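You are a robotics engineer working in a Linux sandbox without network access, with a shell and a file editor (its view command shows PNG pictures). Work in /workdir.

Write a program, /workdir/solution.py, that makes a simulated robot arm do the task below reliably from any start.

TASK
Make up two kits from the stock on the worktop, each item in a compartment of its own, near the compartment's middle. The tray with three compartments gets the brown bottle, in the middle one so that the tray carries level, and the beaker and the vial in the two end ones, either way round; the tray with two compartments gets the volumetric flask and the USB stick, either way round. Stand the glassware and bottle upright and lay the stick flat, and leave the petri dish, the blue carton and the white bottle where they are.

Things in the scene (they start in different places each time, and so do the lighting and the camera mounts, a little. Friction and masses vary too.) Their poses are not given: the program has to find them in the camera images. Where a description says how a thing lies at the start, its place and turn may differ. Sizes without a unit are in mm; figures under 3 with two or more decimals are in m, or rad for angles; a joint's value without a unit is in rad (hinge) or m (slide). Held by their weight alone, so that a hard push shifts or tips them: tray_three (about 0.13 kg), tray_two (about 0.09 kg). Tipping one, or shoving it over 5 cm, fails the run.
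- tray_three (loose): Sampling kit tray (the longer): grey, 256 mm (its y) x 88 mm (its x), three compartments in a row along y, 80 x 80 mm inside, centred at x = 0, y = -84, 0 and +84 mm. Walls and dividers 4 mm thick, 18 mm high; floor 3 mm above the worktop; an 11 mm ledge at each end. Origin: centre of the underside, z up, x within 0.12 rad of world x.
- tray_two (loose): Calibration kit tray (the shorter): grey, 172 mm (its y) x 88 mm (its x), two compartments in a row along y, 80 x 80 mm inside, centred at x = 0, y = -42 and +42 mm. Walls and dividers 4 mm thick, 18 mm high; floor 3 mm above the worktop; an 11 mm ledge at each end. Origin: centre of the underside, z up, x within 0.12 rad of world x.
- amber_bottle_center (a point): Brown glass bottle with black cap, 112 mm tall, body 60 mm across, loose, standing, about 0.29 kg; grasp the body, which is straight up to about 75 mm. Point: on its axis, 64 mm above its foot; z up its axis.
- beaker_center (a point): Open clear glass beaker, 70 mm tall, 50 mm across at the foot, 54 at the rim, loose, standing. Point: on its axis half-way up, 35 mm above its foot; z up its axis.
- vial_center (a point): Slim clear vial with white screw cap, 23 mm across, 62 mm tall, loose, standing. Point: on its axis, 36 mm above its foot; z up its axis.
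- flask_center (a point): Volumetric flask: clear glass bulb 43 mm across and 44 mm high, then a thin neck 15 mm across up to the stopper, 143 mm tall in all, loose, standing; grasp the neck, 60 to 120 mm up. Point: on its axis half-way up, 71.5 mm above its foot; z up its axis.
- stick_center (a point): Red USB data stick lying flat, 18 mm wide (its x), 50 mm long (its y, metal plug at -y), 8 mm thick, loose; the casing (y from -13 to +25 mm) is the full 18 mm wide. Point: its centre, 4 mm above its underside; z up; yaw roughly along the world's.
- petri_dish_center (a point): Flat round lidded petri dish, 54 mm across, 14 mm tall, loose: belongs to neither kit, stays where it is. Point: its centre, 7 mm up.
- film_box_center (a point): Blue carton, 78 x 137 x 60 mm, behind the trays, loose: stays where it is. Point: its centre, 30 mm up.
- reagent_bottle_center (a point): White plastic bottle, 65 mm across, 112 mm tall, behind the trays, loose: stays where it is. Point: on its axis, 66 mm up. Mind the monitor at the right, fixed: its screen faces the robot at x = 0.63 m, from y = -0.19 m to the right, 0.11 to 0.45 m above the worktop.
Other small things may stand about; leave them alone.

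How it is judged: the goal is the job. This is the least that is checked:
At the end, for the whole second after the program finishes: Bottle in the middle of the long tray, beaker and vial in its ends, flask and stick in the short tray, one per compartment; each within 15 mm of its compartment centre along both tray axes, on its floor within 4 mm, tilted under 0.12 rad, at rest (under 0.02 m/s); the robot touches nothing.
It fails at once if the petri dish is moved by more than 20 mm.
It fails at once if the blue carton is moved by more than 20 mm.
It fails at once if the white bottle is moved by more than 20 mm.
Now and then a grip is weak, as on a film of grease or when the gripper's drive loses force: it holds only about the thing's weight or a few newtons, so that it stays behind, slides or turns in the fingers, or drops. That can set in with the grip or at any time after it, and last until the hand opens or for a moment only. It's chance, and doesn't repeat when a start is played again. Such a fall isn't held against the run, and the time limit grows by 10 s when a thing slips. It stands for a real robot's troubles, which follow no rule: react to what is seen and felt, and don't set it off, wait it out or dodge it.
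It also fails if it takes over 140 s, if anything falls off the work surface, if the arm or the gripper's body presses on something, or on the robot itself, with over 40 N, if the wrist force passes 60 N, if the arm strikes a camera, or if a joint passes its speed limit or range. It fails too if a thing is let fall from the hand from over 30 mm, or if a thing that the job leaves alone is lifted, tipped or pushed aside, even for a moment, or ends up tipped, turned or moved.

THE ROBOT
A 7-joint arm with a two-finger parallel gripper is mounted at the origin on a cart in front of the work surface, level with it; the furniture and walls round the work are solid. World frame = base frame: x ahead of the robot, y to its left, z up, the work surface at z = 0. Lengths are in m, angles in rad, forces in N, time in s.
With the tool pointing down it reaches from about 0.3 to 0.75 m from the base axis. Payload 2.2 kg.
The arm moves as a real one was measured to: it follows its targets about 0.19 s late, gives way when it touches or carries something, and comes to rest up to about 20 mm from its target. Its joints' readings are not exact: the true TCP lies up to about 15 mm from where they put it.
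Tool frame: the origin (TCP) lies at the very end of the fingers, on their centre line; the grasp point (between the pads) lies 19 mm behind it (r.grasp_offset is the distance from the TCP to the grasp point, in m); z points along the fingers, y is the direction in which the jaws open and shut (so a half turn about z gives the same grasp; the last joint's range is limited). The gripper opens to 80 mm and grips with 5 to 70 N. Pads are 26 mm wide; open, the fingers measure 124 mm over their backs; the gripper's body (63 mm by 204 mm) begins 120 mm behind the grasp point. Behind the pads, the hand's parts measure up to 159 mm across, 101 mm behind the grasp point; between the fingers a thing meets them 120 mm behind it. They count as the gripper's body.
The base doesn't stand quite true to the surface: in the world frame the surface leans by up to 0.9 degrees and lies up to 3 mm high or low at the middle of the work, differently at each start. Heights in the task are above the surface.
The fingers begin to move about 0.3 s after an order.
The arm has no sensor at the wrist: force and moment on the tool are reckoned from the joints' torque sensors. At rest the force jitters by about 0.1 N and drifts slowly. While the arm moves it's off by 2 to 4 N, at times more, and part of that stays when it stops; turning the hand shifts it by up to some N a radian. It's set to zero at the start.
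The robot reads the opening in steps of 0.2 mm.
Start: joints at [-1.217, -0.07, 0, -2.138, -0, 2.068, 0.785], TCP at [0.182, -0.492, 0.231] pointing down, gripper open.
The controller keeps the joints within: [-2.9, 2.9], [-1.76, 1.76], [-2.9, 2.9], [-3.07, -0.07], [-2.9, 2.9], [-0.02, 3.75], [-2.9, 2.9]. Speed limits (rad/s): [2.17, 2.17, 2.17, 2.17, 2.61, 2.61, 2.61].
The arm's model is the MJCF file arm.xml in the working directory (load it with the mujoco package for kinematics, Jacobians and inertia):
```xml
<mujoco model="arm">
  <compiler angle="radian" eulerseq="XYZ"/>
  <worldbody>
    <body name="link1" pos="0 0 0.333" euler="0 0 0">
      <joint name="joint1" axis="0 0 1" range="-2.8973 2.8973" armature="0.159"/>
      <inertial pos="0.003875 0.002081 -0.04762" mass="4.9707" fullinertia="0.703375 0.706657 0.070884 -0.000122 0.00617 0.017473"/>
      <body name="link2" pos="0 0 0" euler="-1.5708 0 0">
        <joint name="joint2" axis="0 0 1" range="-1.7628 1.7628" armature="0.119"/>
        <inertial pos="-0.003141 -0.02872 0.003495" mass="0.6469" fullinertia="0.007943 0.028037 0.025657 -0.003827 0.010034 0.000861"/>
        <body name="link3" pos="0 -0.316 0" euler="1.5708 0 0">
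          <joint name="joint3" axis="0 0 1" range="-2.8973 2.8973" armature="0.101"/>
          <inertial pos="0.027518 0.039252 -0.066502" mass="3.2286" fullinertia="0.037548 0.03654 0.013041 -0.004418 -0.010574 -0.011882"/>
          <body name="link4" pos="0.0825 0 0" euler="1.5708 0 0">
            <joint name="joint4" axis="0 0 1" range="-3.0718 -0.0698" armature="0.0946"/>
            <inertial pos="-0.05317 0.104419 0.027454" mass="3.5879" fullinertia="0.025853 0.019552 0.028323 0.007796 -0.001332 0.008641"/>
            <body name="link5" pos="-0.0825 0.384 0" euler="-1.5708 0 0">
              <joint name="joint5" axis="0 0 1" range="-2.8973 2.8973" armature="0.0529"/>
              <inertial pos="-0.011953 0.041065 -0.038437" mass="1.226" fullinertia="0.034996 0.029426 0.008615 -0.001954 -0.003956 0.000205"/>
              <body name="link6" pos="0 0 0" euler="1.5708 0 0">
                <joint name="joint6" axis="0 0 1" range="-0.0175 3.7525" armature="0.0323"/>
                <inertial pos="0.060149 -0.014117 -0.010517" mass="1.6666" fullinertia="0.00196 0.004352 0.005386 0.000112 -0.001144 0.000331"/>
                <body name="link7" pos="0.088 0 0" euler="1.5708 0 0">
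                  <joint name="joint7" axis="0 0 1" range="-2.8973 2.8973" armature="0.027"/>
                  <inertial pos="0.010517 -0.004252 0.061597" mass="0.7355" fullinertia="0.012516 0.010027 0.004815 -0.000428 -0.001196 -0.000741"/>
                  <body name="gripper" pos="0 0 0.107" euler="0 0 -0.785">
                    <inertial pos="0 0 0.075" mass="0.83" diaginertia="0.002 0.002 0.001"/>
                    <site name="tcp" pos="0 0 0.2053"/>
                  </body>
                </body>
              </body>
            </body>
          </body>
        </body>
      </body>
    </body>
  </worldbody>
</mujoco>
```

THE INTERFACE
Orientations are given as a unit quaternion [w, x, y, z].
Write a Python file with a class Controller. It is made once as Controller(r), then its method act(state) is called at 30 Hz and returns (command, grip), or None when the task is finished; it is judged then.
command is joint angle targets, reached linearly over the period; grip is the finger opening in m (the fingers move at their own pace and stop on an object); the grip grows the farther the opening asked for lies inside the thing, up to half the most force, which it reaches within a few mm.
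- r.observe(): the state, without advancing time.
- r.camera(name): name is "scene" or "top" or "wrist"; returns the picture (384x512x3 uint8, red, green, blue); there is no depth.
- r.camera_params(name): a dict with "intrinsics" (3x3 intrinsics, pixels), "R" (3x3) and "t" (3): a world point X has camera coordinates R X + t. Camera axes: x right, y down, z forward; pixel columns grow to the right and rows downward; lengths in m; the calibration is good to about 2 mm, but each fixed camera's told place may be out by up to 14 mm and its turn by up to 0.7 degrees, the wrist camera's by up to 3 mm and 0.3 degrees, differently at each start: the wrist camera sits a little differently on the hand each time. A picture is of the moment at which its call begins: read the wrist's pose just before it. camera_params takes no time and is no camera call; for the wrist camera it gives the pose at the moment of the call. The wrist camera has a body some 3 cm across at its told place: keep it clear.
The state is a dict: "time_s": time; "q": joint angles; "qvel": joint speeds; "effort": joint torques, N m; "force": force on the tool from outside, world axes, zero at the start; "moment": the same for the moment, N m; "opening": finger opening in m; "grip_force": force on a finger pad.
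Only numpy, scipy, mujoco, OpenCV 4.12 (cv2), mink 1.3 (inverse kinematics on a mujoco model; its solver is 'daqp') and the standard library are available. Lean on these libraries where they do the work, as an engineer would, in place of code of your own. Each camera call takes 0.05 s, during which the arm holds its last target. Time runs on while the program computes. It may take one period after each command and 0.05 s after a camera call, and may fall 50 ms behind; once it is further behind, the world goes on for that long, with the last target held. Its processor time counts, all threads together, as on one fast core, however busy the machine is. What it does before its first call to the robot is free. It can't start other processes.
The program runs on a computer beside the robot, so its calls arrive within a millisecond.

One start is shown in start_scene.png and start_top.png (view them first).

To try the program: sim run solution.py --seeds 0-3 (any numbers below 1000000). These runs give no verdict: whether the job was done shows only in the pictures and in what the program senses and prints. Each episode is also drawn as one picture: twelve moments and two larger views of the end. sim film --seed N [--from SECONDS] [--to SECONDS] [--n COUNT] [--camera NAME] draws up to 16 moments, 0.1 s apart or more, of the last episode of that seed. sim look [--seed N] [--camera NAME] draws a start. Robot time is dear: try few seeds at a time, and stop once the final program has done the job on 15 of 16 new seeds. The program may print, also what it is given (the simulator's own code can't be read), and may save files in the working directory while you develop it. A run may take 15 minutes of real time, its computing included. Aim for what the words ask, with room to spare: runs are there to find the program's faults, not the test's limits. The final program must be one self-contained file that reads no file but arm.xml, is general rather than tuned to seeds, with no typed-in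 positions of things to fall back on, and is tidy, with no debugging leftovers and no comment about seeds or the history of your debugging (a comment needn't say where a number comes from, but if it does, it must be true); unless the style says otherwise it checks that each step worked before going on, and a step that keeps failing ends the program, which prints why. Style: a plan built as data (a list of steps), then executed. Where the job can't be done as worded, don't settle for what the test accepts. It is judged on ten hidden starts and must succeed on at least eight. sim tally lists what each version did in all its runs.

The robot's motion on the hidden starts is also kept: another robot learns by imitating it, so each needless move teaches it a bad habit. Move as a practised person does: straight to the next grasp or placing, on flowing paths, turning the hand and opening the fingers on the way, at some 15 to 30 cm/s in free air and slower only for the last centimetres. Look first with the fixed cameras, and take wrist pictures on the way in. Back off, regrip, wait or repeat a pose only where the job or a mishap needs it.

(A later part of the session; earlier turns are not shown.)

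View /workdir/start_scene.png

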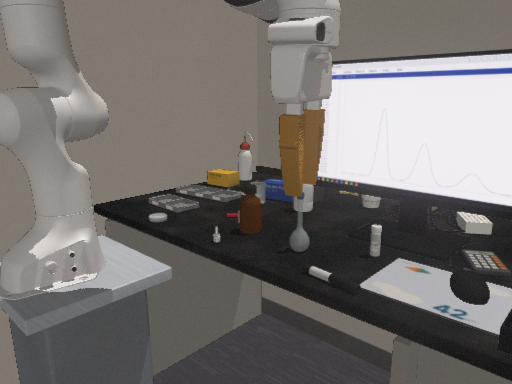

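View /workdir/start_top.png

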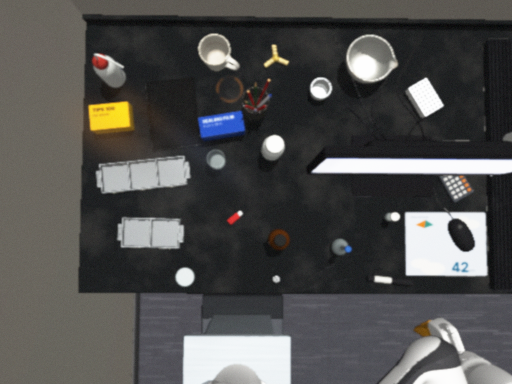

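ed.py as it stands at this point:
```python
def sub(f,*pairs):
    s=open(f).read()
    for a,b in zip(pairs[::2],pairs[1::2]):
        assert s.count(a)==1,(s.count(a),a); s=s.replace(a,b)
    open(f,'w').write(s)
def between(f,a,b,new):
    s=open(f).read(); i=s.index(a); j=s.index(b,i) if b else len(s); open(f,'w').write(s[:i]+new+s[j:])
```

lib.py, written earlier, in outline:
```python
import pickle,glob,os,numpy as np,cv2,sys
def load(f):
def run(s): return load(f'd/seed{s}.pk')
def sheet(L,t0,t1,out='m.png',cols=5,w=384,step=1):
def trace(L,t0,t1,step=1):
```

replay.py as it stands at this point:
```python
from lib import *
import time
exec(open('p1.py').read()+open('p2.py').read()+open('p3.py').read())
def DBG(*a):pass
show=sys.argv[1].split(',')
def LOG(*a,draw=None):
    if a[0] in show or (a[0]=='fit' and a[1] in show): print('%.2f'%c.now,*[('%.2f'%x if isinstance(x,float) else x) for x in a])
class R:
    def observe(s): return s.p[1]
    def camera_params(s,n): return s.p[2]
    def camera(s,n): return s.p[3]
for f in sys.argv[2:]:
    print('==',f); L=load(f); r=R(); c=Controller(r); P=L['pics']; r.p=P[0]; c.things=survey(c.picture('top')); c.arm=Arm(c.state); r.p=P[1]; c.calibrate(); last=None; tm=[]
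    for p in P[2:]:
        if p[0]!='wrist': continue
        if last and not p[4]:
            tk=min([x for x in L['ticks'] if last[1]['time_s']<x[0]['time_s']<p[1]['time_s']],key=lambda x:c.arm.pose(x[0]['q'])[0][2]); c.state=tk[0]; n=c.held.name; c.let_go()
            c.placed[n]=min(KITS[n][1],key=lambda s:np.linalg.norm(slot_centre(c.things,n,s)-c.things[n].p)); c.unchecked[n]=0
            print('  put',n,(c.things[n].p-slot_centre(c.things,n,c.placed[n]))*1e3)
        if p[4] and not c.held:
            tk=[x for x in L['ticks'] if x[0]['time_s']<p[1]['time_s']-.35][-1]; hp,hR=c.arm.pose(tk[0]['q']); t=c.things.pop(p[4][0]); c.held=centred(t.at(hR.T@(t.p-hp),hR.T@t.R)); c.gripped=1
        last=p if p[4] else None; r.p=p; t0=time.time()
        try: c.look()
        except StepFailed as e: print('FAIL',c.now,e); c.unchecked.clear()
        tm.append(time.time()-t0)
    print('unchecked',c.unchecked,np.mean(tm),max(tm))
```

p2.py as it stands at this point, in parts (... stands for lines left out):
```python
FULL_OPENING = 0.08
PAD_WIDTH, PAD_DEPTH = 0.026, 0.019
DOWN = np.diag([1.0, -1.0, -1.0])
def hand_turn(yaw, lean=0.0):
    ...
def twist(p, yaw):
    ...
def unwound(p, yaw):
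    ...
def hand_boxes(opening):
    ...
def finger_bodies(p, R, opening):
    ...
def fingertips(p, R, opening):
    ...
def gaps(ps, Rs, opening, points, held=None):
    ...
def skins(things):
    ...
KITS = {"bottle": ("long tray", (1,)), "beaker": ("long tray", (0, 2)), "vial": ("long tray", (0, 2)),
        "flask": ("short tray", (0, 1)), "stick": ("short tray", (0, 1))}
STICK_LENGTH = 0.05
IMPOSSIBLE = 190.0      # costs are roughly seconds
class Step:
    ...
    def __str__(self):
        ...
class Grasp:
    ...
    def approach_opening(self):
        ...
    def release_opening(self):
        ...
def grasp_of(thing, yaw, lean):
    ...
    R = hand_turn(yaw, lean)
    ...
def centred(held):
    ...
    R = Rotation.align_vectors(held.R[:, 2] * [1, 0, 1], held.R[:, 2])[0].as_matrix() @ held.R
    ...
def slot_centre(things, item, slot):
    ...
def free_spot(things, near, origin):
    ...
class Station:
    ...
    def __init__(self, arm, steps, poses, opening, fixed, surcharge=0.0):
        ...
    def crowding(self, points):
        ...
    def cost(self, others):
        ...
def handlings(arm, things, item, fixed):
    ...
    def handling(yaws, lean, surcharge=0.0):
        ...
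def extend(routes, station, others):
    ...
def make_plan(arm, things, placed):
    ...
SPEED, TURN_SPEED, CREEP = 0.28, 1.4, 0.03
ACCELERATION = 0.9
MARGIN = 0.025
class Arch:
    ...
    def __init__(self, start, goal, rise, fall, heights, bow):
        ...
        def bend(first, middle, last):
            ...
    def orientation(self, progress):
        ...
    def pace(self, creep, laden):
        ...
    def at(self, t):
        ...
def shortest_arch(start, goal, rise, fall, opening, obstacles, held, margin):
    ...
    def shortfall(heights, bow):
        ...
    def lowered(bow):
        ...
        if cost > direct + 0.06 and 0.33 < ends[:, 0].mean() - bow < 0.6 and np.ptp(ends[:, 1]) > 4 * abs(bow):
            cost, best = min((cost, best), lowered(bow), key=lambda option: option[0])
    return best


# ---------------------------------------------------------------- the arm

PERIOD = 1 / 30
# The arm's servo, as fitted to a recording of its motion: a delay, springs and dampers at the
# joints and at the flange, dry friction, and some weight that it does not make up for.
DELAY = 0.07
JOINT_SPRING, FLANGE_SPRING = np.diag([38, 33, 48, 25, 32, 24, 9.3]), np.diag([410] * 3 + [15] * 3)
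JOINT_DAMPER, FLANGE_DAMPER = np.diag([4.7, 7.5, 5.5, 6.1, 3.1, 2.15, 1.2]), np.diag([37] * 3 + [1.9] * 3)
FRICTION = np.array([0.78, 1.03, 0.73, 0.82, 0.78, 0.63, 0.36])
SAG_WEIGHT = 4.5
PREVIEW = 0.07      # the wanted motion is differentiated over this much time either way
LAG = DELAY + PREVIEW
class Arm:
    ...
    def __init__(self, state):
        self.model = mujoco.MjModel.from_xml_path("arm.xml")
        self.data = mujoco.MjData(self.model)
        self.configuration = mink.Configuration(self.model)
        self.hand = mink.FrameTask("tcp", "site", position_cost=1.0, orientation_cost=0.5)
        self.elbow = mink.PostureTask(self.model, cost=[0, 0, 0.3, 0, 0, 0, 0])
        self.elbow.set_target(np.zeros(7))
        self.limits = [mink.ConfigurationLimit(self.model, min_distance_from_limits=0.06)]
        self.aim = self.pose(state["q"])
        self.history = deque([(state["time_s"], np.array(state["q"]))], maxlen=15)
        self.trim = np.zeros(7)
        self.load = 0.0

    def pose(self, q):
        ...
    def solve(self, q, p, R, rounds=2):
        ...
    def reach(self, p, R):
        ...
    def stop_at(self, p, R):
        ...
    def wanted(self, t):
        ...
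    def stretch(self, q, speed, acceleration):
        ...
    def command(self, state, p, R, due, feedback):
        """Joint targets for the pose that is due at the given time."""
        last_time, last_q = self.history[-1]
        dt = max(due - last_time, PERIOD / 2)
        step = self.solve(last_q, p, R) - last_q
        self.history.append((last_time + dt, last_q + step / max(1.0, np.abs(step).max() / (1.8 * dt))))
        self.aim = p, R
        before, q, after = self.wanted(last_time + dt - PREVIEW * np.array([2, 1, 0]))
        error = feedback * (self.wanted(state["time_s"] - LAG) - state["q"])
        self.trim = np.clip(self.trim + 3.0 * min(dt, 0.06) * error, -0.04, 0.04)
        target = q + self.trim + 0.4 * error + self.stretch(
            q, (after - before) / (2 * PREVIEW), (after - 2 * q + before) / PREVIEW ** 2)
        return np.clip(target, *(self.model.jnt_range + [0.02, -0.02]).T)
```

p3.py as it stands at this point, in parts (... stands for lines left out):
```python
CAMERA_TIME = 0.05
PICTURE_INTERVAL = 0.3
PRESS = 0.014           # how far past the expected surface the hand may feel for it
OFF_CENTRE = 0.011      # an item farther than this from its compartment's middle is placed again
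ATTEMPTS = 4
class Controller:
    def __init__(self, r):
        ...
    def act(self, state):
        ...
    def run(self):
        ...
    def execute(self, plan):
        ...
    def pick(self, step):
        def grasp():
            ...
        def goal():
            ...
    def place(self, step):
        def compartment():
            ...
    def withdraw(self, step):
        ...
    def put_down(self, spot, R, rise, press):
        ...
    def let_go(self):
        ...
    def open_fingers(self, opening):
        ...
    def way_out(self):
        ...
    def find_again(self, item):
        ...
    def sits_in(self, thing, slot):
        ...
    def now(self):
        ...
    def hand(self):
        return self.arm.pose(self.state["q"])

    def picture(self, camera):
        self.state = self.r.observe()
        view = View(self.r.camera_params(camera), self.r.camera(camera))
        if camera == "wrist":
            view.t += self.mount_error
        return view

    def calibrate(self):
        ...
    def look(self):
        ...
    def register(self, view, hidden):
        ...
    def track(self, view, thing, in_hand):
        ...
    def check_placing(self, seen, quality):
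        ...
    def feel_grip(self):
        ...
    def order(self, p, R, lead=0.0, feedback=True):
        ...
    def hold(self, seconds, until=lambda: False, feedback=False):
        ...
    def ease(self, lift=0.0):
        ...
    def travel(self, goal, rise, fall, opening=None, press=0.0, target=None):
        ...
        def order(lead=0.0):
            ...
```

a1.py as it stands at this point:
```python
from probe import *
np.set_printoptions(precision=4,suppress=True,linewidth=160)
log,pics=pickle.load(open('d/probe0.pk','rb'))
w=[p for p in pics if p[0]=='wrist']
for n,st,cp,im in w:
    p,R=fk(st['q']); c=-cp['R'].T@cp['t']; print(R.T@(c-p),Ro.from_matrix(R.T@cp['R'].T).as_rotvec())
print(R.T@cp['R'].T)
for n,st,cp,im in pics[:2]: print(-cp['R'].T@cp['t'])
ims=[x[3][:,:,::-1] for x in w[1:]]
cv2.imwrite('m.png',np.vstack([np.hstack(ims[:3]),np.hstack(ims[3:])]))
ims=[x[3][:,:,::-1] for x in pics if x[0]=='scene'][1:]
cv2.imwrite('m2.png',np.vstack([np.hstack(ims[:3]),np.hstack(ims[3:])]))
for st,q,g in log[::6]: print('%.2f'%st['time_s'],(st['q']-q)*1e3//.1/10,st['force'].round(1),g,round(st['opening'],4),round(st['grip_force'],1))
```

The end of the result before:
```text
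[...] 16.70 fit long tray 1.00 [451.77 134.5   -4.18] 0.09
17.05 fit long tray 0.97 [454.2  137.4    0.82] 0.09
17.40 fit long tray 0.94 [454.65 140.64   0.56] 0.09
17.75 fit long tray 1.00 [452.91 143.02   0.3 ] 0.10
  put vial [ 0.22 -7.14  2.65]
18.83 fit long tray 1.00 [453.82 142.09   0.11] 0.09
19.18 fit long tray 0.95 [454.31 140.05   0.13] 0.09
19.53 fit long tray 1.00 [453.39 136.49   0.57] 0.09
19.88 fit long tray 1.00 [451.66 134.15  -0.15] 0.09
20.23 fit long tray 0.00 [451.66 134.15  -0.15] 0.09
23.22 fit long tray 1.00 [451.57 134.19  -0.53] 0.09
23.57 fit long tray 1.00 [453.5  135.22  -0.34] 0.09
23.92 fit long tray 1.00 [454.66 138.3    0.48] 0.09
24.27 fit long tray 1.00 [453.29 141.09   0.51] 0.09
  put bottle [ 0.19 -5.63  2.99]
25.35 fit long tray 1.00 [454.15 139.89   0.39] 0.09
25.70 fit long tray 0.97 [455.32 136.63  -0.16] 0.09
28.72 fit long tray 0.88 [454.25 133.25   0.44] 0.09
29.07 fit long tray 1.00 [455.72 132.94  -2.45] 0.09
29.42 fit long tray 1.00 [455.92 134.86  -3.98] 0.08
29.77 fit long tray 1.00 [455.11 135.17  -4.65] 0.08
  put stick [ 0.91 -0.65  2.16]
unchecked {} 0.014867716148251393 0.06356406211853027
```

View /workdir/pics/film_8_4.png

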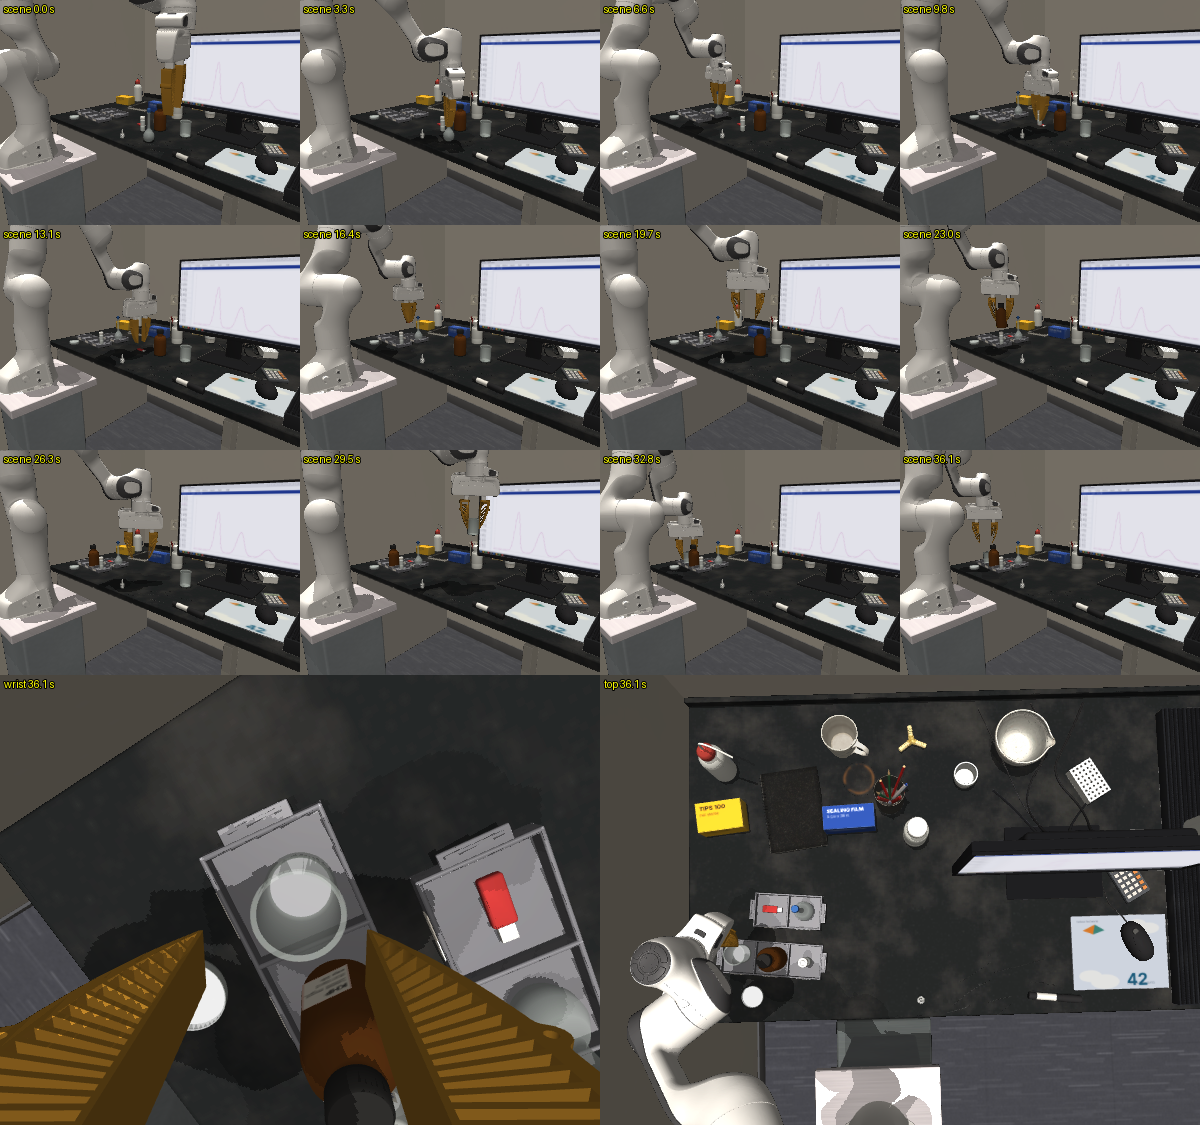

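```bash
cd /workdir; cat > a6.py <<'E'
import sys
files=sys.argv[1:]
src=open('replay.py').read()
from scipy.optimize import least_squares
for f in files:
    sys.argv=['', 'none', f]; OBS=[]
    exec(src.replace("def LOG(*a,draw=None):","def LOG(*a,draw=None):\n    if a[0]=='fit' and a[2]>.7 and a[1]!='flask': OBS.append((draw,c.hand))").replace("print('  put'","(0,").replace("print('unchecked'","(0"). replace("(0,,","(0,"))
    D=[]
    for (v,th,hid),hand in OBS:
        e=outline(v,th,hid); st=np.arange(-4,4.1,.25); pr=v.sample(e.pixels[:,None]+st[:,None]*e.normals[:,None],e.colours); dr=pr[:,:-8]-pr[:,8:]; k=dr.max(1)>15
        D.append((v,th,e.points[k]-th.p,(e.pixels+st[4:-4][dr.argmax(1)][:,None]*e.normals)[k],e.normals[k],hand))
    names=sorted({d[1].name for d in D}); P0=np.array([np.mean([np.r_[d[1].p,yaw_of(d[1].R)] for d in D if d[1].name==n],0) for n in names])
    def res(x,m):
        g=x[:9]*m; P=P0+x[9:].reshape(-1,4); o=[]
        for v,th,X,u,n,(hp,hR) in D:
            a=P[names.index(th.name)]; W=X@turn((a[3]-yaw_of(th.R))*UP*(th.heading is not None)).T+a[:3]
            W=(W-hp)@turn(np.r_[g[2:4],0]+hR@g[4:7]).T+hp
            c_=W@v.R.T+v.t; xy=c_[:,:2]/c_[:,2:]; r2=(xy**2).sum(1,keepdims=True); xy=xy*(1+g[1]+g[0]*r2+g[7]*r2**2)
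            o.append(((xy*v.K[0,0]+v.K[:2,2]-u)*n).sum(1))
        return np.r_[np.concatenate(o),x]
    for m in ([0]*9,[1]+[0]*8,[1,0,1,1]+[0]*5,[1,1,1,1,1,1,1,0,0]):
        s=least_squares(res,np.zeros(9+P0.size),args=(np.array(m),),loss='soft_l1',max_nfev=12); print((s.x[:8]*1e3).round(1),np.abs(s.fun).mean().round(2))
E
for i in 1 2 4 5; do OMP_NUM_THREADS=1 python a6.py old/seed$i.pk > o$i.txt 2>&1 & done; wait; cat o[1245].txt
```

```text
== old/seed1.pk
[0. 0. 0. 0. 0. 0. 0. 0.] 2.11
[-26.3  -0.   -0.   -0.   -0.    0.    0.   -0. ] 2.08
[-38.6  -0.  -14.3 -17.   -0.   -0.    0.    0. ] 1.9
[ -8.5 -20.6 -33.  -10.3  11.1  -1.1 -19.    0. ] 0.97
== old/seed2.pk
[0. 0. 0. 0. 0. 0. 0. 0.] 2.11
[-48.  -0.   0.   0.  -0.   0.   0.  -0.] 2.05
[-65.2   0.  -19.9  -4.6   0.    0.    0.    0. ] 1.78
[-11.  -24.2 -27.6 -14.7  -5.    5.1 -18.    0. ] 1.12
== old/seed4.pk
[0. 0. 0. 0. 0. 0. 0. 0.] 2.42
[-34.7  -0.   -0.   -0.   -0.   -0.    0.   -0. ] 2.4
[-31.8  -0.  -20.7 -21.3   0.    0.    0.    0. ] 1.93
[ -9.9 -14.2 -21.  -16.3  -7.2   0.1 -20.   -0. ] 0.9
== old/seed5.pk
[0. 0. 0. 0. 0. 0. 0. 0.] 2.06
[23.6 -0.   0.   0.   0.  -0.   0.  -0. ] 2.06
[-14.5   0.  -21.3 -19.7  -0.    0.    0.   -0. ] 1.66
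[  2.1 -17.1 -21.3 -13.3  -7.3   6.7 -16.9  -0. ] 0.88
```

```bash
cd /workdir; python - <<'E'
from ed import *
sub('a6.py',"OBS.append((draw,c.hand))","OBS.append((draw,c.state['q']))")
between('a6.py','    def res(',None,'''    def res(x,m):
        g=x[:14]*m; P=P0+x[14:].reshape(-1,4); o=[]
        for v,th,X,u,n,q in D:
            a=P[names.index(th.name)]; W=X@turn((a[3]-yaw_of(th.R))*UP*(th.heading is not None)).T+a[:3]
            hp,hR=c.arm.pose(q); tp,tR=c.arm.pose(q+g[2:9]); W=(W-tp)@tR@turn(np.r_[g[9:11],0]).T@hR.T+hp
            c_=W@v.R.T+v.t+g[11:14]; xy=c_[:,:2]/c_[:,2:]; r2=(xy**2).sum(1,keepdims=True); xy=xy*(1+g[1]+g[0]*r2)
            o.append(((xy*v.K[0,0]+v.K[:2,2]-u)*n).sum(1))
        return np.r_[np.concatenate(o),x[:14]*30,x[14:]]
    for m in ([0,0,0]+[1]*6+[0]*5,[1,1,0]+[1]*6+[0]*5,[1,1,0]+[1]*11):
        s=least_squares(res,np.zeros(14+P0.size),args=(np.array(m),),loss='soft_l1',max_nfev=15); print((s.x[:14]*1e3).round(1),np.abs(s.fun).mean().round(2),(P0[:,2]+s.x[16::4])*1e3)
''')
E
for i in 1 2 4 5; do OMP_NUM_THREADS=1 python a6.py old/seed$i.pk > o$i.txt 2>&1 & done; wait; cat o[1245].txt
```

```text
== old/seed1.pk
[  0.    0.    0.  -13.9   8.2 -14.3  25.2 -10.5  -5.6  -0.    0.   -0.   -0.   -0. ] 0.52 [3.98 3.15 3.45 3.1  6.56 2.98]
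[  1.6  -7.5   0.  -14.2   5.5 -12.4  24.1 -12.2  -4.9   0.    0.    0.   -0.   -0. ] 0.49 [6.48 5.85 5.92 5.67 8.86 5.38]
[  1.5   3.9  -0.   -7.4   3.6  -3.4  23.4 -19.8  -5.   -1.4  -7.2  -0.5   1.8  -4.9] 0.44 [-1.49 -2.1  -3.   -3.42  0.23 -2.59]
== old/seed2.pk
[  0.    0.    0.    3.3  -1.   -4.3  18.4 -13.9  -1.3   0.    0.   -0.    0.   -0. ] 0.81 [-4.47 -1.2  -2.68 -0.04 -4.76 -4.95]
[ -0.5  -7.9   0.   -2.6   0.5  -5.6  19.6 -15.6  -3.2   0.   -0.    0.   -0.   -0. ] 0.77 [-0.05  2.53  1.96  4.22 -0.64 -0.83]
[ -0.3   5.5   0.   -1.9   0.2  -4.8  20.2 -18.7  -2.5  -1.4  -3.9   0.3  -8.4  34.2] 0.73 [31.4  34.16 33.16 34.83 30.85 31.02]
== old/seed4.pk
[  0.    0.    0.  -13.4   8.5 -11.9  23.8 -14.4  -3.6   0.    0.    0.    0.    0. ] 0.52 [5.68 5.86 3.56 4.77 6.12 4.72]
[ -5.1  -7.7  -0.  -14.1   7.1 -11.5  23.9 -15.1  -4.   -0.   -0.   -0.    0.    0. ] 0.47 [7.85 7.94 6.74 7.43 8.61 7.34]
[ -2.3   2.3  -0.  -11.4   3.5  -8.6  22.3 -17.3  -2.2   0.2  -4.2  -0.2   2.1  -5.3] 0.44 [-0.26  0.16 -2.24 -1.99 -0.14 -1.23]
== old/seed5.pk
[  0.    0.    0.   -2.9   1.6  -7.7  21.3 -13.6  -6.2   0.   -0.    0.    0.   -0. ] 0.53 [-5.47 -3.18 -0.99  3.09  0.35 -3.04]
[ -0.3  -8.7  -0.   -7.4   1.8  -8.9  22.2 -15.3  -7.2   0.   -0.    0.    0.   -0. ] 0.48 [-1.63  0.43  3.41  7.16  4.41  0.71]
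[ -0.6  -0.3   0.   -6.5   2.1  -7.6  22.5 -16.4  -8.2   1.1  -0.8   0.3   4.7 -15.3] 0.47 [-19.73 -17.75 -15.03 -11.28 -13.89 -17.32]
```

```bash
cd /workdir; python - <<'E'
from ed import *
sub('p2.py','''PERIOD = 1 / 30
''','''PERIOD = 1 / 30
# What the joint readings lack, as fitted to wrist pictures of things seen from many poses.
JOINT_OFFSETS = np.array([0.0, -0.007, 0.003, -0.008, 0.022, -0.015, -0.005])
''','self.aim = self.pose(state["q"])','self.aim = self.pose(state["q"] + JOINT_OFFSETS)','np.array(state["q"]))], maxlen','state["q"] + JOINT_OFFSETS)], maxlen',
'LAG) - state["q"])','LAG) - state["q"] - JOINT_OFFSETS)','np.clip(target, *','np.clip(target - JOINT_OFFSETS, *')
sub('p3.py','return self.arm.pose(self.state["q"])','return self.arm.pose(self.state["q"] + JOINT_OFFSETS)','''            view.t += self.mount_error
''','''            (told_p, told_R), (p, R) = self.arm.pose(self.state["q"]), self.hand
            axes = view.R @ told_R @ R.T
            view.R, view.t = axes, view.t + view.R @ told_p - axes @ p + self.mount_error
''')
E
python replay.py "short tray,flask,inhand,register" old/seed[1245].pk | awk 'NR%2==0 || !/short/'
```

```text
== old/seed1.pk
1.08 register 1 0.87830704 [ 0.01 -0.02  0.  ]
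3.65 inhand stick 0.40052995 0.8806259 0.94 4.61
4.00 inhand stick 0.34900913 0.8220501 0.97 4.24
4.35 inhand stick 0.40273368 0.87939143 0.94 4.59
4.70 fit flask 0.82 [584.56 -83.15   0.7 ] -0.00
4.70 inhand stick 0.40497327 0.877837 0.97 4.71
5.05 fit flask 0.91 [584.72 -83.49  -0.71] -0.00
5.40 fit flask 0.78 [584.69 -83.61  -0.34] -0.00
5.40 inhand stick 0.43913683 0.8777647 0.95 4.22
5.75 fit short tray 1.00 [587.2  218.64   1.33] -0.10
5.75 inhand stick 0.37473452 0.8636309 0.95 4.26
6.10 fit short tray 1.00 [587.47 218.77   1.69] -0.10
6.10 inhand stick 0.35200956 0.8836443 0.97 4.42
  put stick [ 8.23 -2.88 -2.43]
8.57 fit short tray 1.00 [587.26 218.44   1.57] -0.10
8.92 fit flask 0.82 [584.54 -83.43  -0.09] -0.00
9.27 fit flask 0.98 [584.12 -82.93   0.04] -0.00
9.62 fit flask 0.87 [584.13 -82.74  -0.17] 0.00
11.20 inhand flask 0.31834143 0.7794265 0.92 10.35
FAIL 11.2 the flask has moved in the fingers
11.55 fit short tray 1.00 [587.1  218.37   1.16] -0.10
12.25 fit short tray 1.00 [587.56 218.86   1.37] -0.10
  put flask [-0.77 -0.39  1.45]
13.53 fit short tray 1.00 [587.53 219.14   1.32] -0.10
14.23 fit short tray 0.98 [587.21 218.76   1.28] -0.10
16.73 inhand bottle 0.5403342 0.8031107 0.97 9.17
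FAIL 16.7333 the bottle has moved in the fingers
17.43 fit short tray 0.67 [587.27 219.45   1.18] -0.10
  put bottle [-4.34 -3.09  1.  ]
19.38 fit short tray 0.68 [587.15 219.63   0.3 ] -0.09
22.85 inhand beaker 0.09900332 0.7648466 0.89 5.82
23.20 inhand beaker 0.0517156 0.73764724 0.87 5.59
23.55 inhand beaker 0.08172465 0.7873317 0.96 5.64
23.90 inhand beaker 0.09763297 0.7755053 0.87 5.60
24.25 inhand beaker 0.12401033 0.75085795 0.89 5.66
24.60 inhand beaker 0.13152955 0.7308577 0.84 5.63
  put beaker [-3.08  8.03 -1.69]
25.88 fit short tray 0.95 [588.22 219.14  -0.32] -0.10
28.83 inhand vial -0.03970173 0.90978855 1.00 8.89
FAIL 28.8333 the vial has moved in the fingers
29.88 fit short tray 1.00 [588.16 219.8   -0.19] -0.10
30.58 fit short tray 1.00 [588.53 220.37  -0.53] -0.10
  put vial [ 1.23 -0.59 -1.91]
unchecked {} 0.016572463512420654 0.06150412559509277
== old/seed2.pk
1.14 register 2 0.86035424 [-0.01 -0.01 -0.  ]
1.14 fit flask 0.99 [ 404.6  -296.94    0.55] -0.00
1.49 fit flask 1.00 [ 405.24 -296.29    0.48] 0.00
1.84 fit flask 0.98 [ 405.08 -296.3    -0.4 ] 0.00
3.52 inhand flask 0.41351092 0.78557664 1.00 12.17
FAIL 3.525 the flask has moved in the fingers
4.58 fit short tray 1.00 [544.84 227.17   0.34] 0.11
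5.28 fit short tray 1.00 [544.25 226.72   1.4 ] 0.11
5.97 fit short tray 1.00 [543.93 226.13   2.38] 0.11
  put flask [ 1.31 -1.2  -0.94]
7.29 fit short tray 1.00 [543.52 226.28   3.7 ] 0.11
7.99 fit short tray 0.86 [543.41 224.17   3.19] 0.11
10.56 inhand beaker 0.09018957 0.72603375 0.74 6.74
10.91 inhand beaker 0.06569181 0.6155038 0.72 6.70
11.26 inhand beaker 0.12164682 0.7567157 0.83 6.49
11.61 inhand beaker 0.055776604 0.6915003 0.94 5.96
11.96 inhand beaker 0.066990435 0.7164081 0.96 5.65
  put beaker [-9.39 -8.81 -0.24]
18.44 fit short tray 1.00 [543.57 225.96   6.03] 0.12
  put vial [ 0.58 -2.32  0.01]
20.04 fit short tray 0.81 [544.03 224.56   3.98] 0.11
20.74 fit short tray 0.84 [545.21 223.42   3.23] 0.11
23.94 fit short tray 0.75 [543.53 226.04   2.86] 0.11
  put bottle [-0.24 -2.96  2.12]
25.44 fit short tray 0.93 [544.42 225.4    3.12] 0.11
29.44 inhand stick 0.30801666 0.8826869 1.00 9.97
FAIL 29.4417 the stick has moved in the fingers
30.84 fit short tray 0.89 [545.45 225.49   2.23] 0.10
31.54 fit short tray 0.94 [544.63 226.12   2.55] 0.11
32.24 fit short tray 1.00 [543.67 225.18   3.86] 0.11
  put stick [ 1.73 -2.88 -1.39]
33.49 fit short tray 1.00 [545.14 225.43   3.91] 0.10
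unchecked {} 0.014282233787305428 0.06232094764709473
== old/seed4.pk
1.09 register 1 0.8296569 [ 0.01 -0.    0.  ]
1.09 fit flask 0.99 [ 373.24 -226.89    7.3 ] 0.00
1.44 fit flask 0.95 [ 373.84 -227.15    8.46] -0.00
1.79 fit flask 0.84 [ 373.94 -226.47    7.  ] -0.00
2.14 fit flask 0.71 [ 373.96 -226.29    5.48] 0.00
3.56 inhand flask 0.39229897 0.8248817 0.84 7.95
3.91 inhand flask 0.3858563 0.85379976 0.92 8.26
FAIL 3.9083 the flask has moved in the fingers
4.61 fit short tray 0.96 [556.47 219.4    1.04] -0.08
5.31 fit short tray 1.00 [556.88 218.84   2.37] -0.08
  put flask [ 1.8  -0.56 -1.86]
6.86 fit short tray 1.00 [556.86 218.87   2.44] -0.08
7.56 fit short tray 1.00 [556.36 218.68   2.12] -0.08
9.88 inhand vial 0.36290398 0.888779 1.00 8.32
FAIL 9.875 the vial has moved in the fingers
  put vial [-2.82 -5.98 -1.3 ]
14.81 inhand stick 0.3755616 0.87559134 0.93 6.22
15.16 inhand stick 0.34582543 0.8754034 0.94 8.36
FAIL 15.1583 the stick has moved in the fingers
15.86 fit short tray 0.85 [557.49 217.63   0.9 ] -0.07
16.56 fit short tray 0.90 [557.84 217.95   1.4 ] -0.08
  put stick [ 1.97 -2.84 -3.07]
18.01 fit short tray 0.95 [558.01 217.88   1.32] -0.08
18.71 fit short tray 0.84 [557.73 217.47   1.31] -0.08
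23.19 fit short tray 0.79 [557.72 217.85   0.29] -0.08
  put bottle [-2.28 -9.26 -0.48]
25.11 fit short tray 0.78 [557.58 218.14   1.01] -0.08
29.81 inhand beaker 0.4967934 0.7952321 0.81 5.51
30.86 fit short tray 0.85 [557.41 218.     0.61] -0.08
31.21 inhand beaker 0.16449237 0.80763006 0.93 7.32
31.91 fit short tray 0.91 [558.07 218.43   2.12] -0.08
31.91 inhand beaker 0.3146265 0.7906039 0.88 6.88
32.26 fit short tray 0.80 [556.32 218.93   2.63] -0.08
32.26 inhand beaker 0.44377917 0.7835081 0.91 6.91
  put beaker [ 6.82 -2.61 -1.87]
34.02 fit short tray 0.86 [557.96 218.73   2.27] -0.08
unchecked {} 0.017800994217395782 0.07062888145446777
== old/seed5.pk
1.35 register 1 0.8268519 [ 0.   -0.01  0.  ]
3.53 inhand beaker 0.02623264 0.7116083 0.80 6.81
3.88 inhand beaker 0.045722112 0.79576397 0.91 5.95
4.23 inhand beaker 0.061993293 0.681385 0.76 6.35
4.58 fit flask 0.90 [ 466.76 -183.74    0.45] 0.00
4.58 inhand beaker 0.09379049 0.77637506 0.78 5.97
4.93 fit flask 0.87 [ 466.57 -182.58   -0.35] -0.00
4.93 inhand beaker 0.082183585 0.7674506 0.73 5.99
5.28 inhand beaker 0.055548765 0.75318635 0.80 5.97
5.63 inhand beaker 0.10826266 0.67851 0.78 6.00
  put beaker [-4.66 -5.95 -0.29]
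7.62 fit flask 0.89 [ 467.27 -182.92    2.31] -0.00
7.97 fit flask 0.88 [ 467.19 -183.93    2.32] -0.00
8.32 fit flask 0.70 [ 467.33 -183.91    0.99] -0.00
11.13 fit short tray 1.00 [606.17 252.     4.82] -0.06
11.48 inhand flask 0.48713398 0.5763799 0.77 6.44
  put flask [-2.25 -0.56  0.86]
12.70 fit short tray 1.00 [606.27 251.98   5.41] -0.06
13.40 fit short tray 1.00 [606.2  251.05   4.73] -0.06
17.05 inhand vial -0.0015758108 0.88233024 1.00 8.79
FAIL 17.05 the vial has moved in the fingers
  put vial [-6.83 -8.85  5.68]
  put bottle [-0.38 -6.97  1.34]
28.37 inhand stick 0.36807057 0.88356555 0.96 9.47
FAIL 28.3667 the stick has moved in the fingers
29.42 fit short tray 0.82 [607.05 251.3    3.94] -0.06
30.12 fit short tray 1.00 [606.18 251.49   5.14] -0.07
  put stick [ 1.88 -2.42 -1.91]
31.57 fit short tray 1.00 [606.04 251.47   5.14] -0.07
unchecked {} 0.025468208750740427 0.08726954460144043
```

```bash
cd /workdir; sed -i "s/hp,hR=c.arm.pose(tk\[0\]\['q'\])/hp,hR=c.arm.pose(tk[0]['q']+JOINT_OFFSETS)/" replay.py; python replay.py inhand old/*.pk | grep -v put
cat > dry.py <<'E'
from lib import *
import time
exec(open('p1.py').read()+open('p2.py').read()+open('p3.py').read())
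def DBG(*a):pass
def LOG(*a,draw=None):
    global cost
    if a[0]=='cost': cost=a[1]
log,pics=pickle.load(open('d/probe0.pk','rb')); cv2.setNumThreads(1)
for f in sorted(glob.glob('top/*.png'))[int(sys.argv[1])::4]:
    T=survey(View(pics[0][2],cv2.imread(f)[:,:,::-1])); arm=Arm(pics[0][1]); t0=time.time()
    try: plan=make_plan(arm,T,{})
    except StepFailed as e: print(f,e); continue
    tp=time.time()-t0; c=Controller(None); c.things=T; c.arm=arm; q=arm.history[0][1]; o=[]; tot=0; held=None; ta=0; op=.08
    for i,s in enumerate(plan[:-1]):
        t0=time.time()
        if s.action=='pick':
            th=T[s.item]; g=grasp_of(th,s.yaw,s.lean); goal=(g.p,g.R); op=max(op,g.approach_opening)
            A=shortest_arch(arm.aim,goal,c.way_out(),max(th.shape.height-g.p[2]+.005,.03),op,skins(T.values()),None,MARGIN*(1+(i==0))); del T[s.item]; op=g.approach_opening
            pts=skins(t for t in T.values() if not i or t.name!=plan[i-1].item)
        else:
            R=hand_turn(s.yaw,s.lean); goal=(slot_centre(T,s.item,s.slot)-R@held.p,R); op=g.width; pts=skins(T.values())
            A=shortest_arch(arm.aim,goal,.02,.025,op,pts,held,MARGIN); op=g.release_opening; pts=skins(t for t in T.values() if t.name not in TRAYS)
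        ta=max(ta,time.time()-t0); A.pace(0,False); tot+=A.times[-1]; Rs=A.orientation(A.progress); gap=gaps(A.ps,Rs,op,pts,held).min(); mg=gaps(A.ps,Rs,op,MONITOR).min(); err=0
        for p,R in zip(A.ps,Rs): q=arm.solve(q,p,R); a,b=arm.pose(q); err=max(err,np.linalg.norm(a-p),.1*np.linalg.norm(rotvec(b@R.T)))
        if gap<.009 or mg<.012 or err>.001 or s.lean or (i and A.ps[:,2].max()>.23) or g.width==.05 or abs(twist(goal[0],s.yaw))>2.1: o.append('%s[gap%.0f mon%.0f err%.0f lean%.1f H%.0f w%.0f tw%.1f]'%(s,gap*1e3,mg*1e3,err*1e3,s.lean,A.ps[:,2].max()*1e3,g.width*1e3,twist(goal[0],s.yaw)))
        arm.aim=goal
        if held: T[s.item]=held.carried(*goal); held=None
        else: held=th.at(g.R.T@(th.p-g.p),g.R.T@th.R)
    print(f[4:],'cost%.0f T%.0f cpu%.2f %.2f'%(cost,tot,tp,ta),*o)
E
for i in 0 1 2 3; do OMP_NUM_THREADS=1 python dry.py $i > o$i.txt 2>&1 & done; wait; cat o[0-3].txt
```

```text
== old/seed1.pk
11.90 inhand flask 0.5176575 0.65112615 0.79 4.21
12.25 inhand flask 0.45077503 0.5979011 0.83 6.04
unchecked {} 0.01971821387608846 0.08317828178405762
== old/seed2.pk
5.28 inhand flask 0.23837261 0.48397446 0.58 11.65
5.62 inhand flask 0.00 0.3514386 0.50 11.12
unchecked {} 0.021651488361936626 0.09067296981811523
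== old/seed3.pk
5.18 inhand flask 0.4733161 0.6145242 0.70 10.28
5.53 inhand flask 0.50175554 0.5498397 0.81 3.54
unchecked {} 0.015434558050973074 0.05384254455566406
== old/seed4.pk
unchecked {} 0.019036658108234406 0.04490470886230469
== old/seed5.pk
11.48 inhand flask 0.37997025 0.55054384 0.69 7.17
17.40 inhand vial 0.13664529 0.50678664 0.77 10.16
unchecked {} 0.021701070128894242 0.08045077323913574
1.png cost24 T25 cpu0.22 0.10 pick flask[gap5 mon30 err0 lean0.0 H162 w15 tw-0.1]
102.png cost21 T22 cpu0.09 0.12 pick vial[gap3 mon165 err0 lean0.0 H93 w23 tw-0.6]
106.png cost26 T26 cpu0.07 0.09 pick bottle[gap0 mon154 err0 lean0.0 H142 w60 tw0.5]
11.png cost24 T24 cpu0.07 0.10 pick vial[gap3 mon131 err0 lean0.0 H92 w23 tw1.3]
113.png cost59 T26 cpu0.29 0.09 pick stick[gap0 mon158 err0 lean0.0 H230 w18 tw-1.2] place stick[gap0 mon53 err0 lean-0.0 H166 w18 tw-0.2] pick beaker[gap0 mon55 err0 lean0.0 H97 w52 tw0.0]
117.png cost25 T24 cpu0.07 0.08 pick flask[gap22 mon27 err0 lean0.0 H170 w15 tw3.1] pick stick[gap31 mon33 err0 lean0.0 H160 w18 tw2.1] pick beaker[gap0 mon79 err0 lean0.0 H89 w52 tw1.2]
120.png cost25 T24 cpu0.10 0.10 pick beaker[gap0 mon117 err0 lean0.0 H93 w52 tw0.4]
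124.png cost22 T23 cpu0.12 0.12
128.png cost23 T24 cpu0.11 0.14 pick bottle[gap0 mon129 err0 lean0.0 H154 w60 tw-0.0]
131.png cost25 T26 cpu0.12 0.15 pick flask[gap5 mon33 err0 lean0.0 H162 w15 tw0.6]
135.png cost30 T26 cpu0.38 0.13 pick stick[gap15 mon17 err0 lean-0.4 H93 w18 tw1.3] place stick[gap17 mon17 err0 lean-0.4 H56 w18 tw-0.3] pick beaker[gap0 mon134 err0 lean0.0 H97 w52 tw-0.1] pick bottle[gap34 mon34 err0 lean0.0 H177 w60 tw3.4]
139.png cost22 T24 cpu0.08 0.08 pick vial[gap3 mon111 err0 lean0.0 H94 w23 tw0.4]
142.png cost25 T26 cpu0.08 0.01 pick beaker[gap0 mon127 err0 lean0.0 H93 w52 tw-0.0]
146.png cost23 T24 cpu0.13 0.08 pick flask[gap5 mon33 err0 lean0.0 H163 w15 tw0.4]
15.png cost20 T21 cpu0.14 0.13 pick bottle[gap0 mon104 err0 lean0.0 H153 w60 tw-0.8]
153.png cost26 T25 cpu0.26 0.11 pick stick[gap11 mon181 err0 lean0.2 H230 w18 tw-0.7] place stick[gap12 mon119 err0 lean0.2 H169 w18 tw-0.2] pick vial[gap3 mon30 err0 lean0.0 H93 w23 tw0.7]
157.png cost22 T23 cpu0.12 0.13 pick flask[gap5 mon130 err0 lean0.0 H163 w15 tw0.4]
160.png cost24 T25 cpu0.13 0.12 pick flask[gap5 mon135 err0 lean0.0 H164 w15 tw-0.1]
164.png cost23 T24 cpu0.07 0.09 pick flask[gap5 mon120 err0 lean0.0 H162 w15 tw-0.1]
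168.png cost23 T22 cpu0.12 0.12 pick stick[gap15 mon131 err0 lean0.0 H92 w18 tw2.2] pick beaker[gap0 mon27 err0 lean0.0 H91 w52 tw2.5]
19.png cost28 T24 cpu0.13 0.09 pick vial[gap3 mon88 err0 lean0.0 H95 w23 tw0.1] pick beaker[gap19 mon19 err0 lean0.0 H148 w52 tw3.3]
22.png cost19 T21 cpu0.13 0.07 pick flask[gap5 mon104 err0 lean0.0 H164 w15 tw-0.0]
26.png cost25 T24 cpu0.14 0.11 pick beaker[gap21 mon38 err0 lean0.0 H148 w52 tw3.3]
30.png cost26 T27 cpu0.14 0.07 pick flask[gap5 mon81 err0 lean0.0 H162 w15 tw0.0]
34.png cost33 T24 cpu0.44 0.11 pick beaker[gap3 mon19 err0 lean-0.4 H100 w52 tw2.1] place beaker[gap5 mon25 err0 lean-0.4 H81 w52 tw1.3] pick bottle[gap0 mon89 err0 lean0.0 H146 w60 tw1.5]
38.png cost25 T25 cpu0.12 0.11 pick bottle[gap0 mon156 err0 lean0.0 H146 w60 tw1.7]
10.png cost26 T24 cpu0.40 0.11 pick stick[gap15 mon15 err0 lean-0.4 H145 w18 tw1.6] place stick[gap19 mon19 err0 lean-0.4 H56 w18 tw1.1] pick flask[gap5 mon125 err0 lean0.0 H160 w15 tw1.6]
103.png cost25 T24 cpu0.12 0.10 pick beaker[gap0 mon142 err0 lean0.0 H89 w52 tw-0.5]
107.png cost26 T25 cpu0.40 0.08 pick bottle[gap0 mon114 err0 lean0.0 H151 w60 tw0.7] pick flask[gap14 mon23 err0 lean-0.2 H159 w15 tw2.4] place flask[gap11 mon23 err0 lean-0.2 H165 w15 tw1.3]
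110.png cost24 T24 cpu0.09 0.12 pick flask[gap5 mon107 err0 lean0.0 H162 w15 tw0.2]
114.png cost28 T24 cpu0.41 0.10 pick vial[gap19 mon23 err0 lean0.4 H163 w23 tw-0.6] place vial[gap21 mon26 err0 lean0.4 H81 w23 tw0.8] pick beaker[gap0 mon20 err0 lean0.0 H95 w52 tw3.3]
118.png cost23 T23 cpu0.10 0.09 pick vial[gap3 mon32 err0 lean0.0 H90 w23 tw2.3]
121.png cost25 T26 cpu0.08 0.10 pick bottle[gap0 mon92 err0 lean0.0 H148 w60 tw0.8]
125.png cost39 T25 cpu0.27 0.02 pick stick[gap13 mon57 err0 lean0.0 H94 w50 tw0.1] place stick[gap13 mon57 err0 lean-0.0 H50 w50 tw0.4] pick bottle[gap0 mon90 err0 lean0.0 H147 w60 tw1.3] pick flask[gap14 mon30 err0 lean0.0 H161 w15 tw2.6]
129.png cost27 T25 cpu0.30 0.04 pick stick[gap14 mon19 err0 lean0.2 H92 w18 tw-0.7] place stick[gap19 mon19 err0 lean0.2 H54 w18 tw-0.4] pick vial[gap3 mon108 err0 lean0.0 H93 w23 tw-0.0]
132.png cost27 T24 cpu0.35 0.06 pick beaker[gap0 mon0 err0 lean0.0 H238 w52 tw1.8] pick stick[gap16 mon16 err0 lean-0.4 H145 w18 tw2.1] place stick[gap16 mon16 err0 lean-0.4 H57 w18 tw1.1] pick flask[gap5 mon154 err0 lean0.0 H159 w15 tw1.5]
136.png cost25 T26 cpu0.08 0.11 pick flask[gap5 mon169 err0 lean0.0 H161 w15 tw1.2]
14.png cost25 T25 cpu0.08 0.21 pick vial[gap3 mon141 err0 lean0.0 H93 w23 tw1.6]
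143.png cost23 T23 cpu0.46 0.10 pick vial[gap3 mon201 err0 lean0.0 H94 w23 tw-0.1] pick flask[gap19 mon23 err0 lean-0.2 H169 w15 tw2.1] place flask[gap21 mon26 err0 lean-0.2 H122 w15 tw1.1]
147.png cost26 T26 cpu0.08 0.17 pick beaker[gap0 mon107 err0 lean0.0 H93 w52 tw0.8] pick vial[gap22 mon36 err0 lean0.0 H149 w23 tw3.3]
150.png cost24 T24 cpu0.12 0.05 pick stick[gap7 mon28 err0 lean0.0 H92 w18 tw-1.0] pick flask[gap5 mon54 err0 lean0.0 H162 w15 tw0.2]
154.png cost22 T24 cpu0.12 0.14 pick beaker[gap0 mon65 err0 lean0.0 H90 w52 tw0.0]
158.png cost24 T24 cpu0.12 0.07 pick beaker[gap0 mon105 err0 lean0.0 H93 w52 tw0.6]
161.png cost24 T25 cpu0.12 0.15
165.png cost22 T21 cpu0.09 0.03 pick stick[gap7 mon25 err0 lean0.0 H148 w18 tw-1.2] place stick[gap7 mon25 err0 lean0.0 H50 w18 tw-1.8] pick beaker[gap0 mon41 err0 lean0.0 H89 w52 tw-0.6]
169.png cost21 T23 cpu0.11 0.10 pick beaker[gap0 mon148 err0 lean0.0 H97 w52 tw0.2]
2.png cost25 T25 cpu0.12 0.06
23.png cost24 T25 cpu0.12 0.14 pick vial[gap3 mon89 err0 lean0.0 H93 w23 tw0.2]
27.png cost26 T24 cpu0.12 0.15 place flask[gap21 mon95 err0 lean0.0 H230 w15 tw-1.4] pick vial[gap10 mon24 err0 lean0.0 H150 w23 tw2.3] pick stick[gap14 mon51 err0 lean0.0 H89 w18 tw2.4]
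31.png cost21 T23 cpu0.07 0.03 pick beaker[gap0 mon161 err0 lean0.0 H97 w52 tw-0.0]
35.png cost25 T25 cpu0.09 0.10 pick beaker[gap0 mon53 err0 lean0.0 H94 w52 tw0.3] pick bottle[gap30 mon30 err0 lean0.0 H169 w60 tw3.3]
39.png cost24 T23 cpu0.12 0.10 pick stick[gap7 mon63 err0 lean0.0 H156 w18 tw1.8] place stick[gap7 mon63 err0 lean0.0 H51 w18 tw1.1] pick flask[gap5 mon23 err0 lean0.0 H160 w15 tw1.5]
100.png cost24 T26 cpu0.10 0.11 pick flask[gap5 mon173 err0 lean0.0 H162 w15 tw0.1]
104.png cost26 T23 cpu0.10 0.02 pick flask[gap15 mon21 err0 lean0.0 H164 w15 tw3.2]
108.png cost26 T24 cpu0.67 0.07 pick vial[gap25 mon25 err0 lean-0.2 H240 w23 tw-2.2] place vial[gap25 mon25 err0 lean-0.2 H123 w23 tw-0.4] pick stick[gap22 mon25 err0 lean-0.2 H145 w18 tw1.7] place stick[gap26 mon26 err0 lean-0.2 H53 w18 tw-0.2] pick flask[gap5 mon112 err0 lean0.0 H162 w15 tw0.6]
111.png cost24 T26 cpu0.14 0.15 pick flask[gap5 mon84 err0 lean0.0 H162 w15 tw-0.6]
115.png cost26 T24 cpu0.53 0.13 pick beaker[gap0 mon36 err0 lean-0.4 H92 w52 tw2.1] place beaker[gap2 mon32 err0 lean-0.4 H189 w52 tw1.3]
119.png cost23 T24 cpu0.08 0.13 pick stick[gap14 mon23 err0 lean0.0 H90 w18 tw2.1] pick flask[gap5 mon62 err0 lean0.0 H158 w15 tw1.1]
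122.png cost25 T25 cpu0.07 0.11 pick beaker[gap0 mon186 err0 lean0.0 H97 w52 tw-0.6] pick flask[gap22 mon36 err0 lean0.0 H170 w15 tw2.2]
126.png cost23 T23 cpu0.12 0.08
13.png cost21 T22 cpu0.08 0.12 pick bottle[gap0 mon108 err0 lean0.0 H151 w60 tw0.1]
133.png cost23 T24 cpu0.23 0.13 pick beaker[gap0 mon28 err0 lean0.0 H92 w52 tw-1.5]
137.png cost42 T27 cpu0.26 0.09 pick stick[gap13 mon58 err0 lean-0.2 H97 w50 tw3.2] place stick[gap22 mon58 err0 lean-0.2 H93 w50 tw0.4] pick flask[gap7 mon115 err0 lean0.0 H165 w15 tw1.0]
140.png cost20 T21 cpu0.08 0.07
144.png cost23 T24 cpu0.08 0.11 pick flask[gap5 mon159 err0 lean0.0 H163 w15 tw0.6]
148.png cost26 T24 cpu0.08 0.01 pick stick[gap7 mon126 err0 lean0.0 H92 w18 tw1.7] pick flask[gap5 mon156 err0 lean0.0 H161 w15 tw1.7]
151.png cost24 T25 cpu0.10 0.10 pick flask[gap5 mon166 err0 lean0.0 H163 w15 tw0.6]
155.png cost25 T26 cpu0.08 0.20 pick beaker[gap0 mon161 err0 lean0.0 H98 w52 tw-0.0]
159.png cost26 T25 cpu0.07 0.09 pick beaker[gap0 mon41 err0 lean0.0 H92 w52 tw3.0]
162.png cost24 T25 cpu0.12 0.11 pick beaker[gap0 mon76 err0 lean0.0 H90 w52 tw0.9]
166.png cost24 T24 cpu0.12 0.06 pick flask[gap5 mon119 err0 lean0.0 H161 w15 tw1.4]
17.png cost37 T22 cpu0.42 0.06 pick stick[gap1 mon145 err0 lean0.2 H126 w50 tw-0.2] place stick[gap7 mon145 err0 lean0.2 H52 w50 tw0.4] pick bottle[gap0 mon137 err0 lean0.0 H143 w60 tw1.0]
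20.png cost24 T24 cpu0.07 0.07 pick bottle[gap0 mon116 err0 lean0.0 H141 w60 tw-1.1]
24.png cost43 T27 cpu0.89 0.06 pick stick[gap13 mon50 err0 lean0.4 H98 w50 tw0.7] place stick[gap21 mon50 err0 lean0.4 H56 w50 tw0.6] pick beaker[gap0 mon32 err0 lean-0.2 H89 w52 tw2.4] place beaker[gap24 mon32 err0 lean-0.2 H80 w52 tw1.0]
28.png cost23 T25 cpu0.08 0.11 pick flask[gap5 mon178 err0 lean0.0 H165 w15 tw-0.1]
32.png cost23 T23 cpu0.08 0.01
36.png cost19 T21 cpu0.17 0.08 pick flask[gap5 mon83 err0 lean0.0 H162 w15 tw0.8]
7.png cost24 T24 cpu0.08 0.07 pick flask[gap5 mon175 err0 lean0.0 H165 w15 tw-0.0]
101.png cost23 T24 cpu0.14 0.12
105.png cost29 T25 cpu0.99 0.10 pick vial[gap3 mon25 err0 lean-0.4 H90 w23 tw2.4] place vial[gap12 mon19 err0 lean-0.4 H143 w23 tw1.3] pick bottle[gap9 mon30 err0 lean0.0 H152 w60 tw3.3]
109.png cost26 T27 cpu0.08 0.09 pick vial[gap3 mon122 err0 lean0.0 H93 w23 tw-0.6]
112.png cost23 T23 cpu0.11 0.09
116.png cost24 T25 cpu0.07 0.20 pick vial[gap3 mon93 err0 lean0.0 H96 w23 tw-0.6]
12.png cost22 T24 cpu0.08 0.10 pick vial[gap3 mon30 err0 lean0.0 H94 w23 tw0.6]
123.png cost27 T25 cpu0.11 0.13 pick vial[gap3 mon109 err0 lean0.0 H93 w23 tw0.3] pick beaker[gap15 mon15 err0 lean0.0 H148 w52 tw3.4]
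127.png cost23 T23 cpu0.75 0.09 pick flask[gap5 mon87 err0 lean0.0 H164 w15 tw0.2] pick vial[gap13 mon28 err0 lean0.4 H118 w23 tw0.6] place vial[gap33 mon33 err0 lean0.4 H80 w23 tw0.5]
130.png cost23 T23 cpu0.46 0.15 pick stick[gap15 mon31 err0 lean0.2 H90 w18 tw-1.3] place stick[gap23 mon38 err0 lean0.2 H54 w18 tw-0.5] pick flask[gap5 mon106 err0 lean0.0 H162 w15 tw0.3]
134.png cost26 T25 cpu0.13 0.15 pick stick[gap7 mon32 err0 lean0.0 H145 w18 tw1.7] place stick[gap7 mon32 err0 lean0.0 H51 w18 tw-0.2] pick flask[gap5 mon102 err0 lean0.0 H162 w15 tw0.6]
138.png cost26 T23 cpu0.13 0.15 pick vial[gap3 mon110 err0 lean0.0 H91 w23 tw1.3]
141.png cost23 T24 cpu0.13 0.17 pick bottle[gap0 mon147 err0 lean0.0 H152 w60 tw-1.1]
145.png cost24 T24 cpu0.13 0.20 pick beaker[gap0 mon34 err0 lean0.0 H90 w52 tw1.2]
149.png cost24 T24 cpu0.09 0.11 pick bottle[gap0 mon45 err0 lean0.0 H144 w60 tw-0.9]
152.png cost23 T23 cpu0.10 0.08 pick bottle[gap0 mon170 err0 lean0.0 H145 w60 tw1.8]
156.png cost23 T22 cpu0.08 0.01 pick beaker[gap21 mon36 err0 lean0.0 H146 w52 tw2.9]
16.png cost22 T23 cpu0.08 0.09 pick flask[gap5 mon125 err0 lean0.0 H160 w15 tw-1.0]
163.png cost35 T25 cpu0.38 0.06 pick stick[gap5 mon74 err0 lean-0.4 H94 w18 tw1.3] place stick[gap7 mon79 err0 lean-0.4 H56 w18 tw-0.4] pick flask[gap5 mon157 err0 lean0.0 H163 w15 tw0.6]
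167.png cost20 T22 cpu0.11 0.02 pick flask[gap5 mon149 err0 lean0.0 H162 w15 tw-0.1]
18.png cost22 T23 cpu0.09 0.21 pick flask[gap5 mon104 err0 lean0.0 H162 w15 tw0.3]
21.png cost25 T26 cpu0.07 0.01 pick flask[gap5 mon49 err0 lean0.0 H163 w15 tw0.7]
25.png cost23 T22 cpu0.64 0.02 pick stick[gap14 mon124 err0 lean0.0 H99 w18 tw2.3] pick bottle[gap0 mon25 err0 lean-0.2 H142 w60 tw1.8] place bottle[gap24 mon31 err0 lean-0.2 H143 w60 tw1.1]
29.png cost22 T23 cpu0.12 0.02 pick flask[gap5 mon168 err0 lean0.0 H161 w15 tw0.9]
33.png cost25 T26 cpu0.09 0.04 pick flask[gap5 mon142 err0 lean0.0 H162 w15 tw0.3]
37.png cost23 T24 cpu0.08 0.10 pick vial[gap3 mon94 err0 lean0.0 H98 w23 tw-0.0]
```

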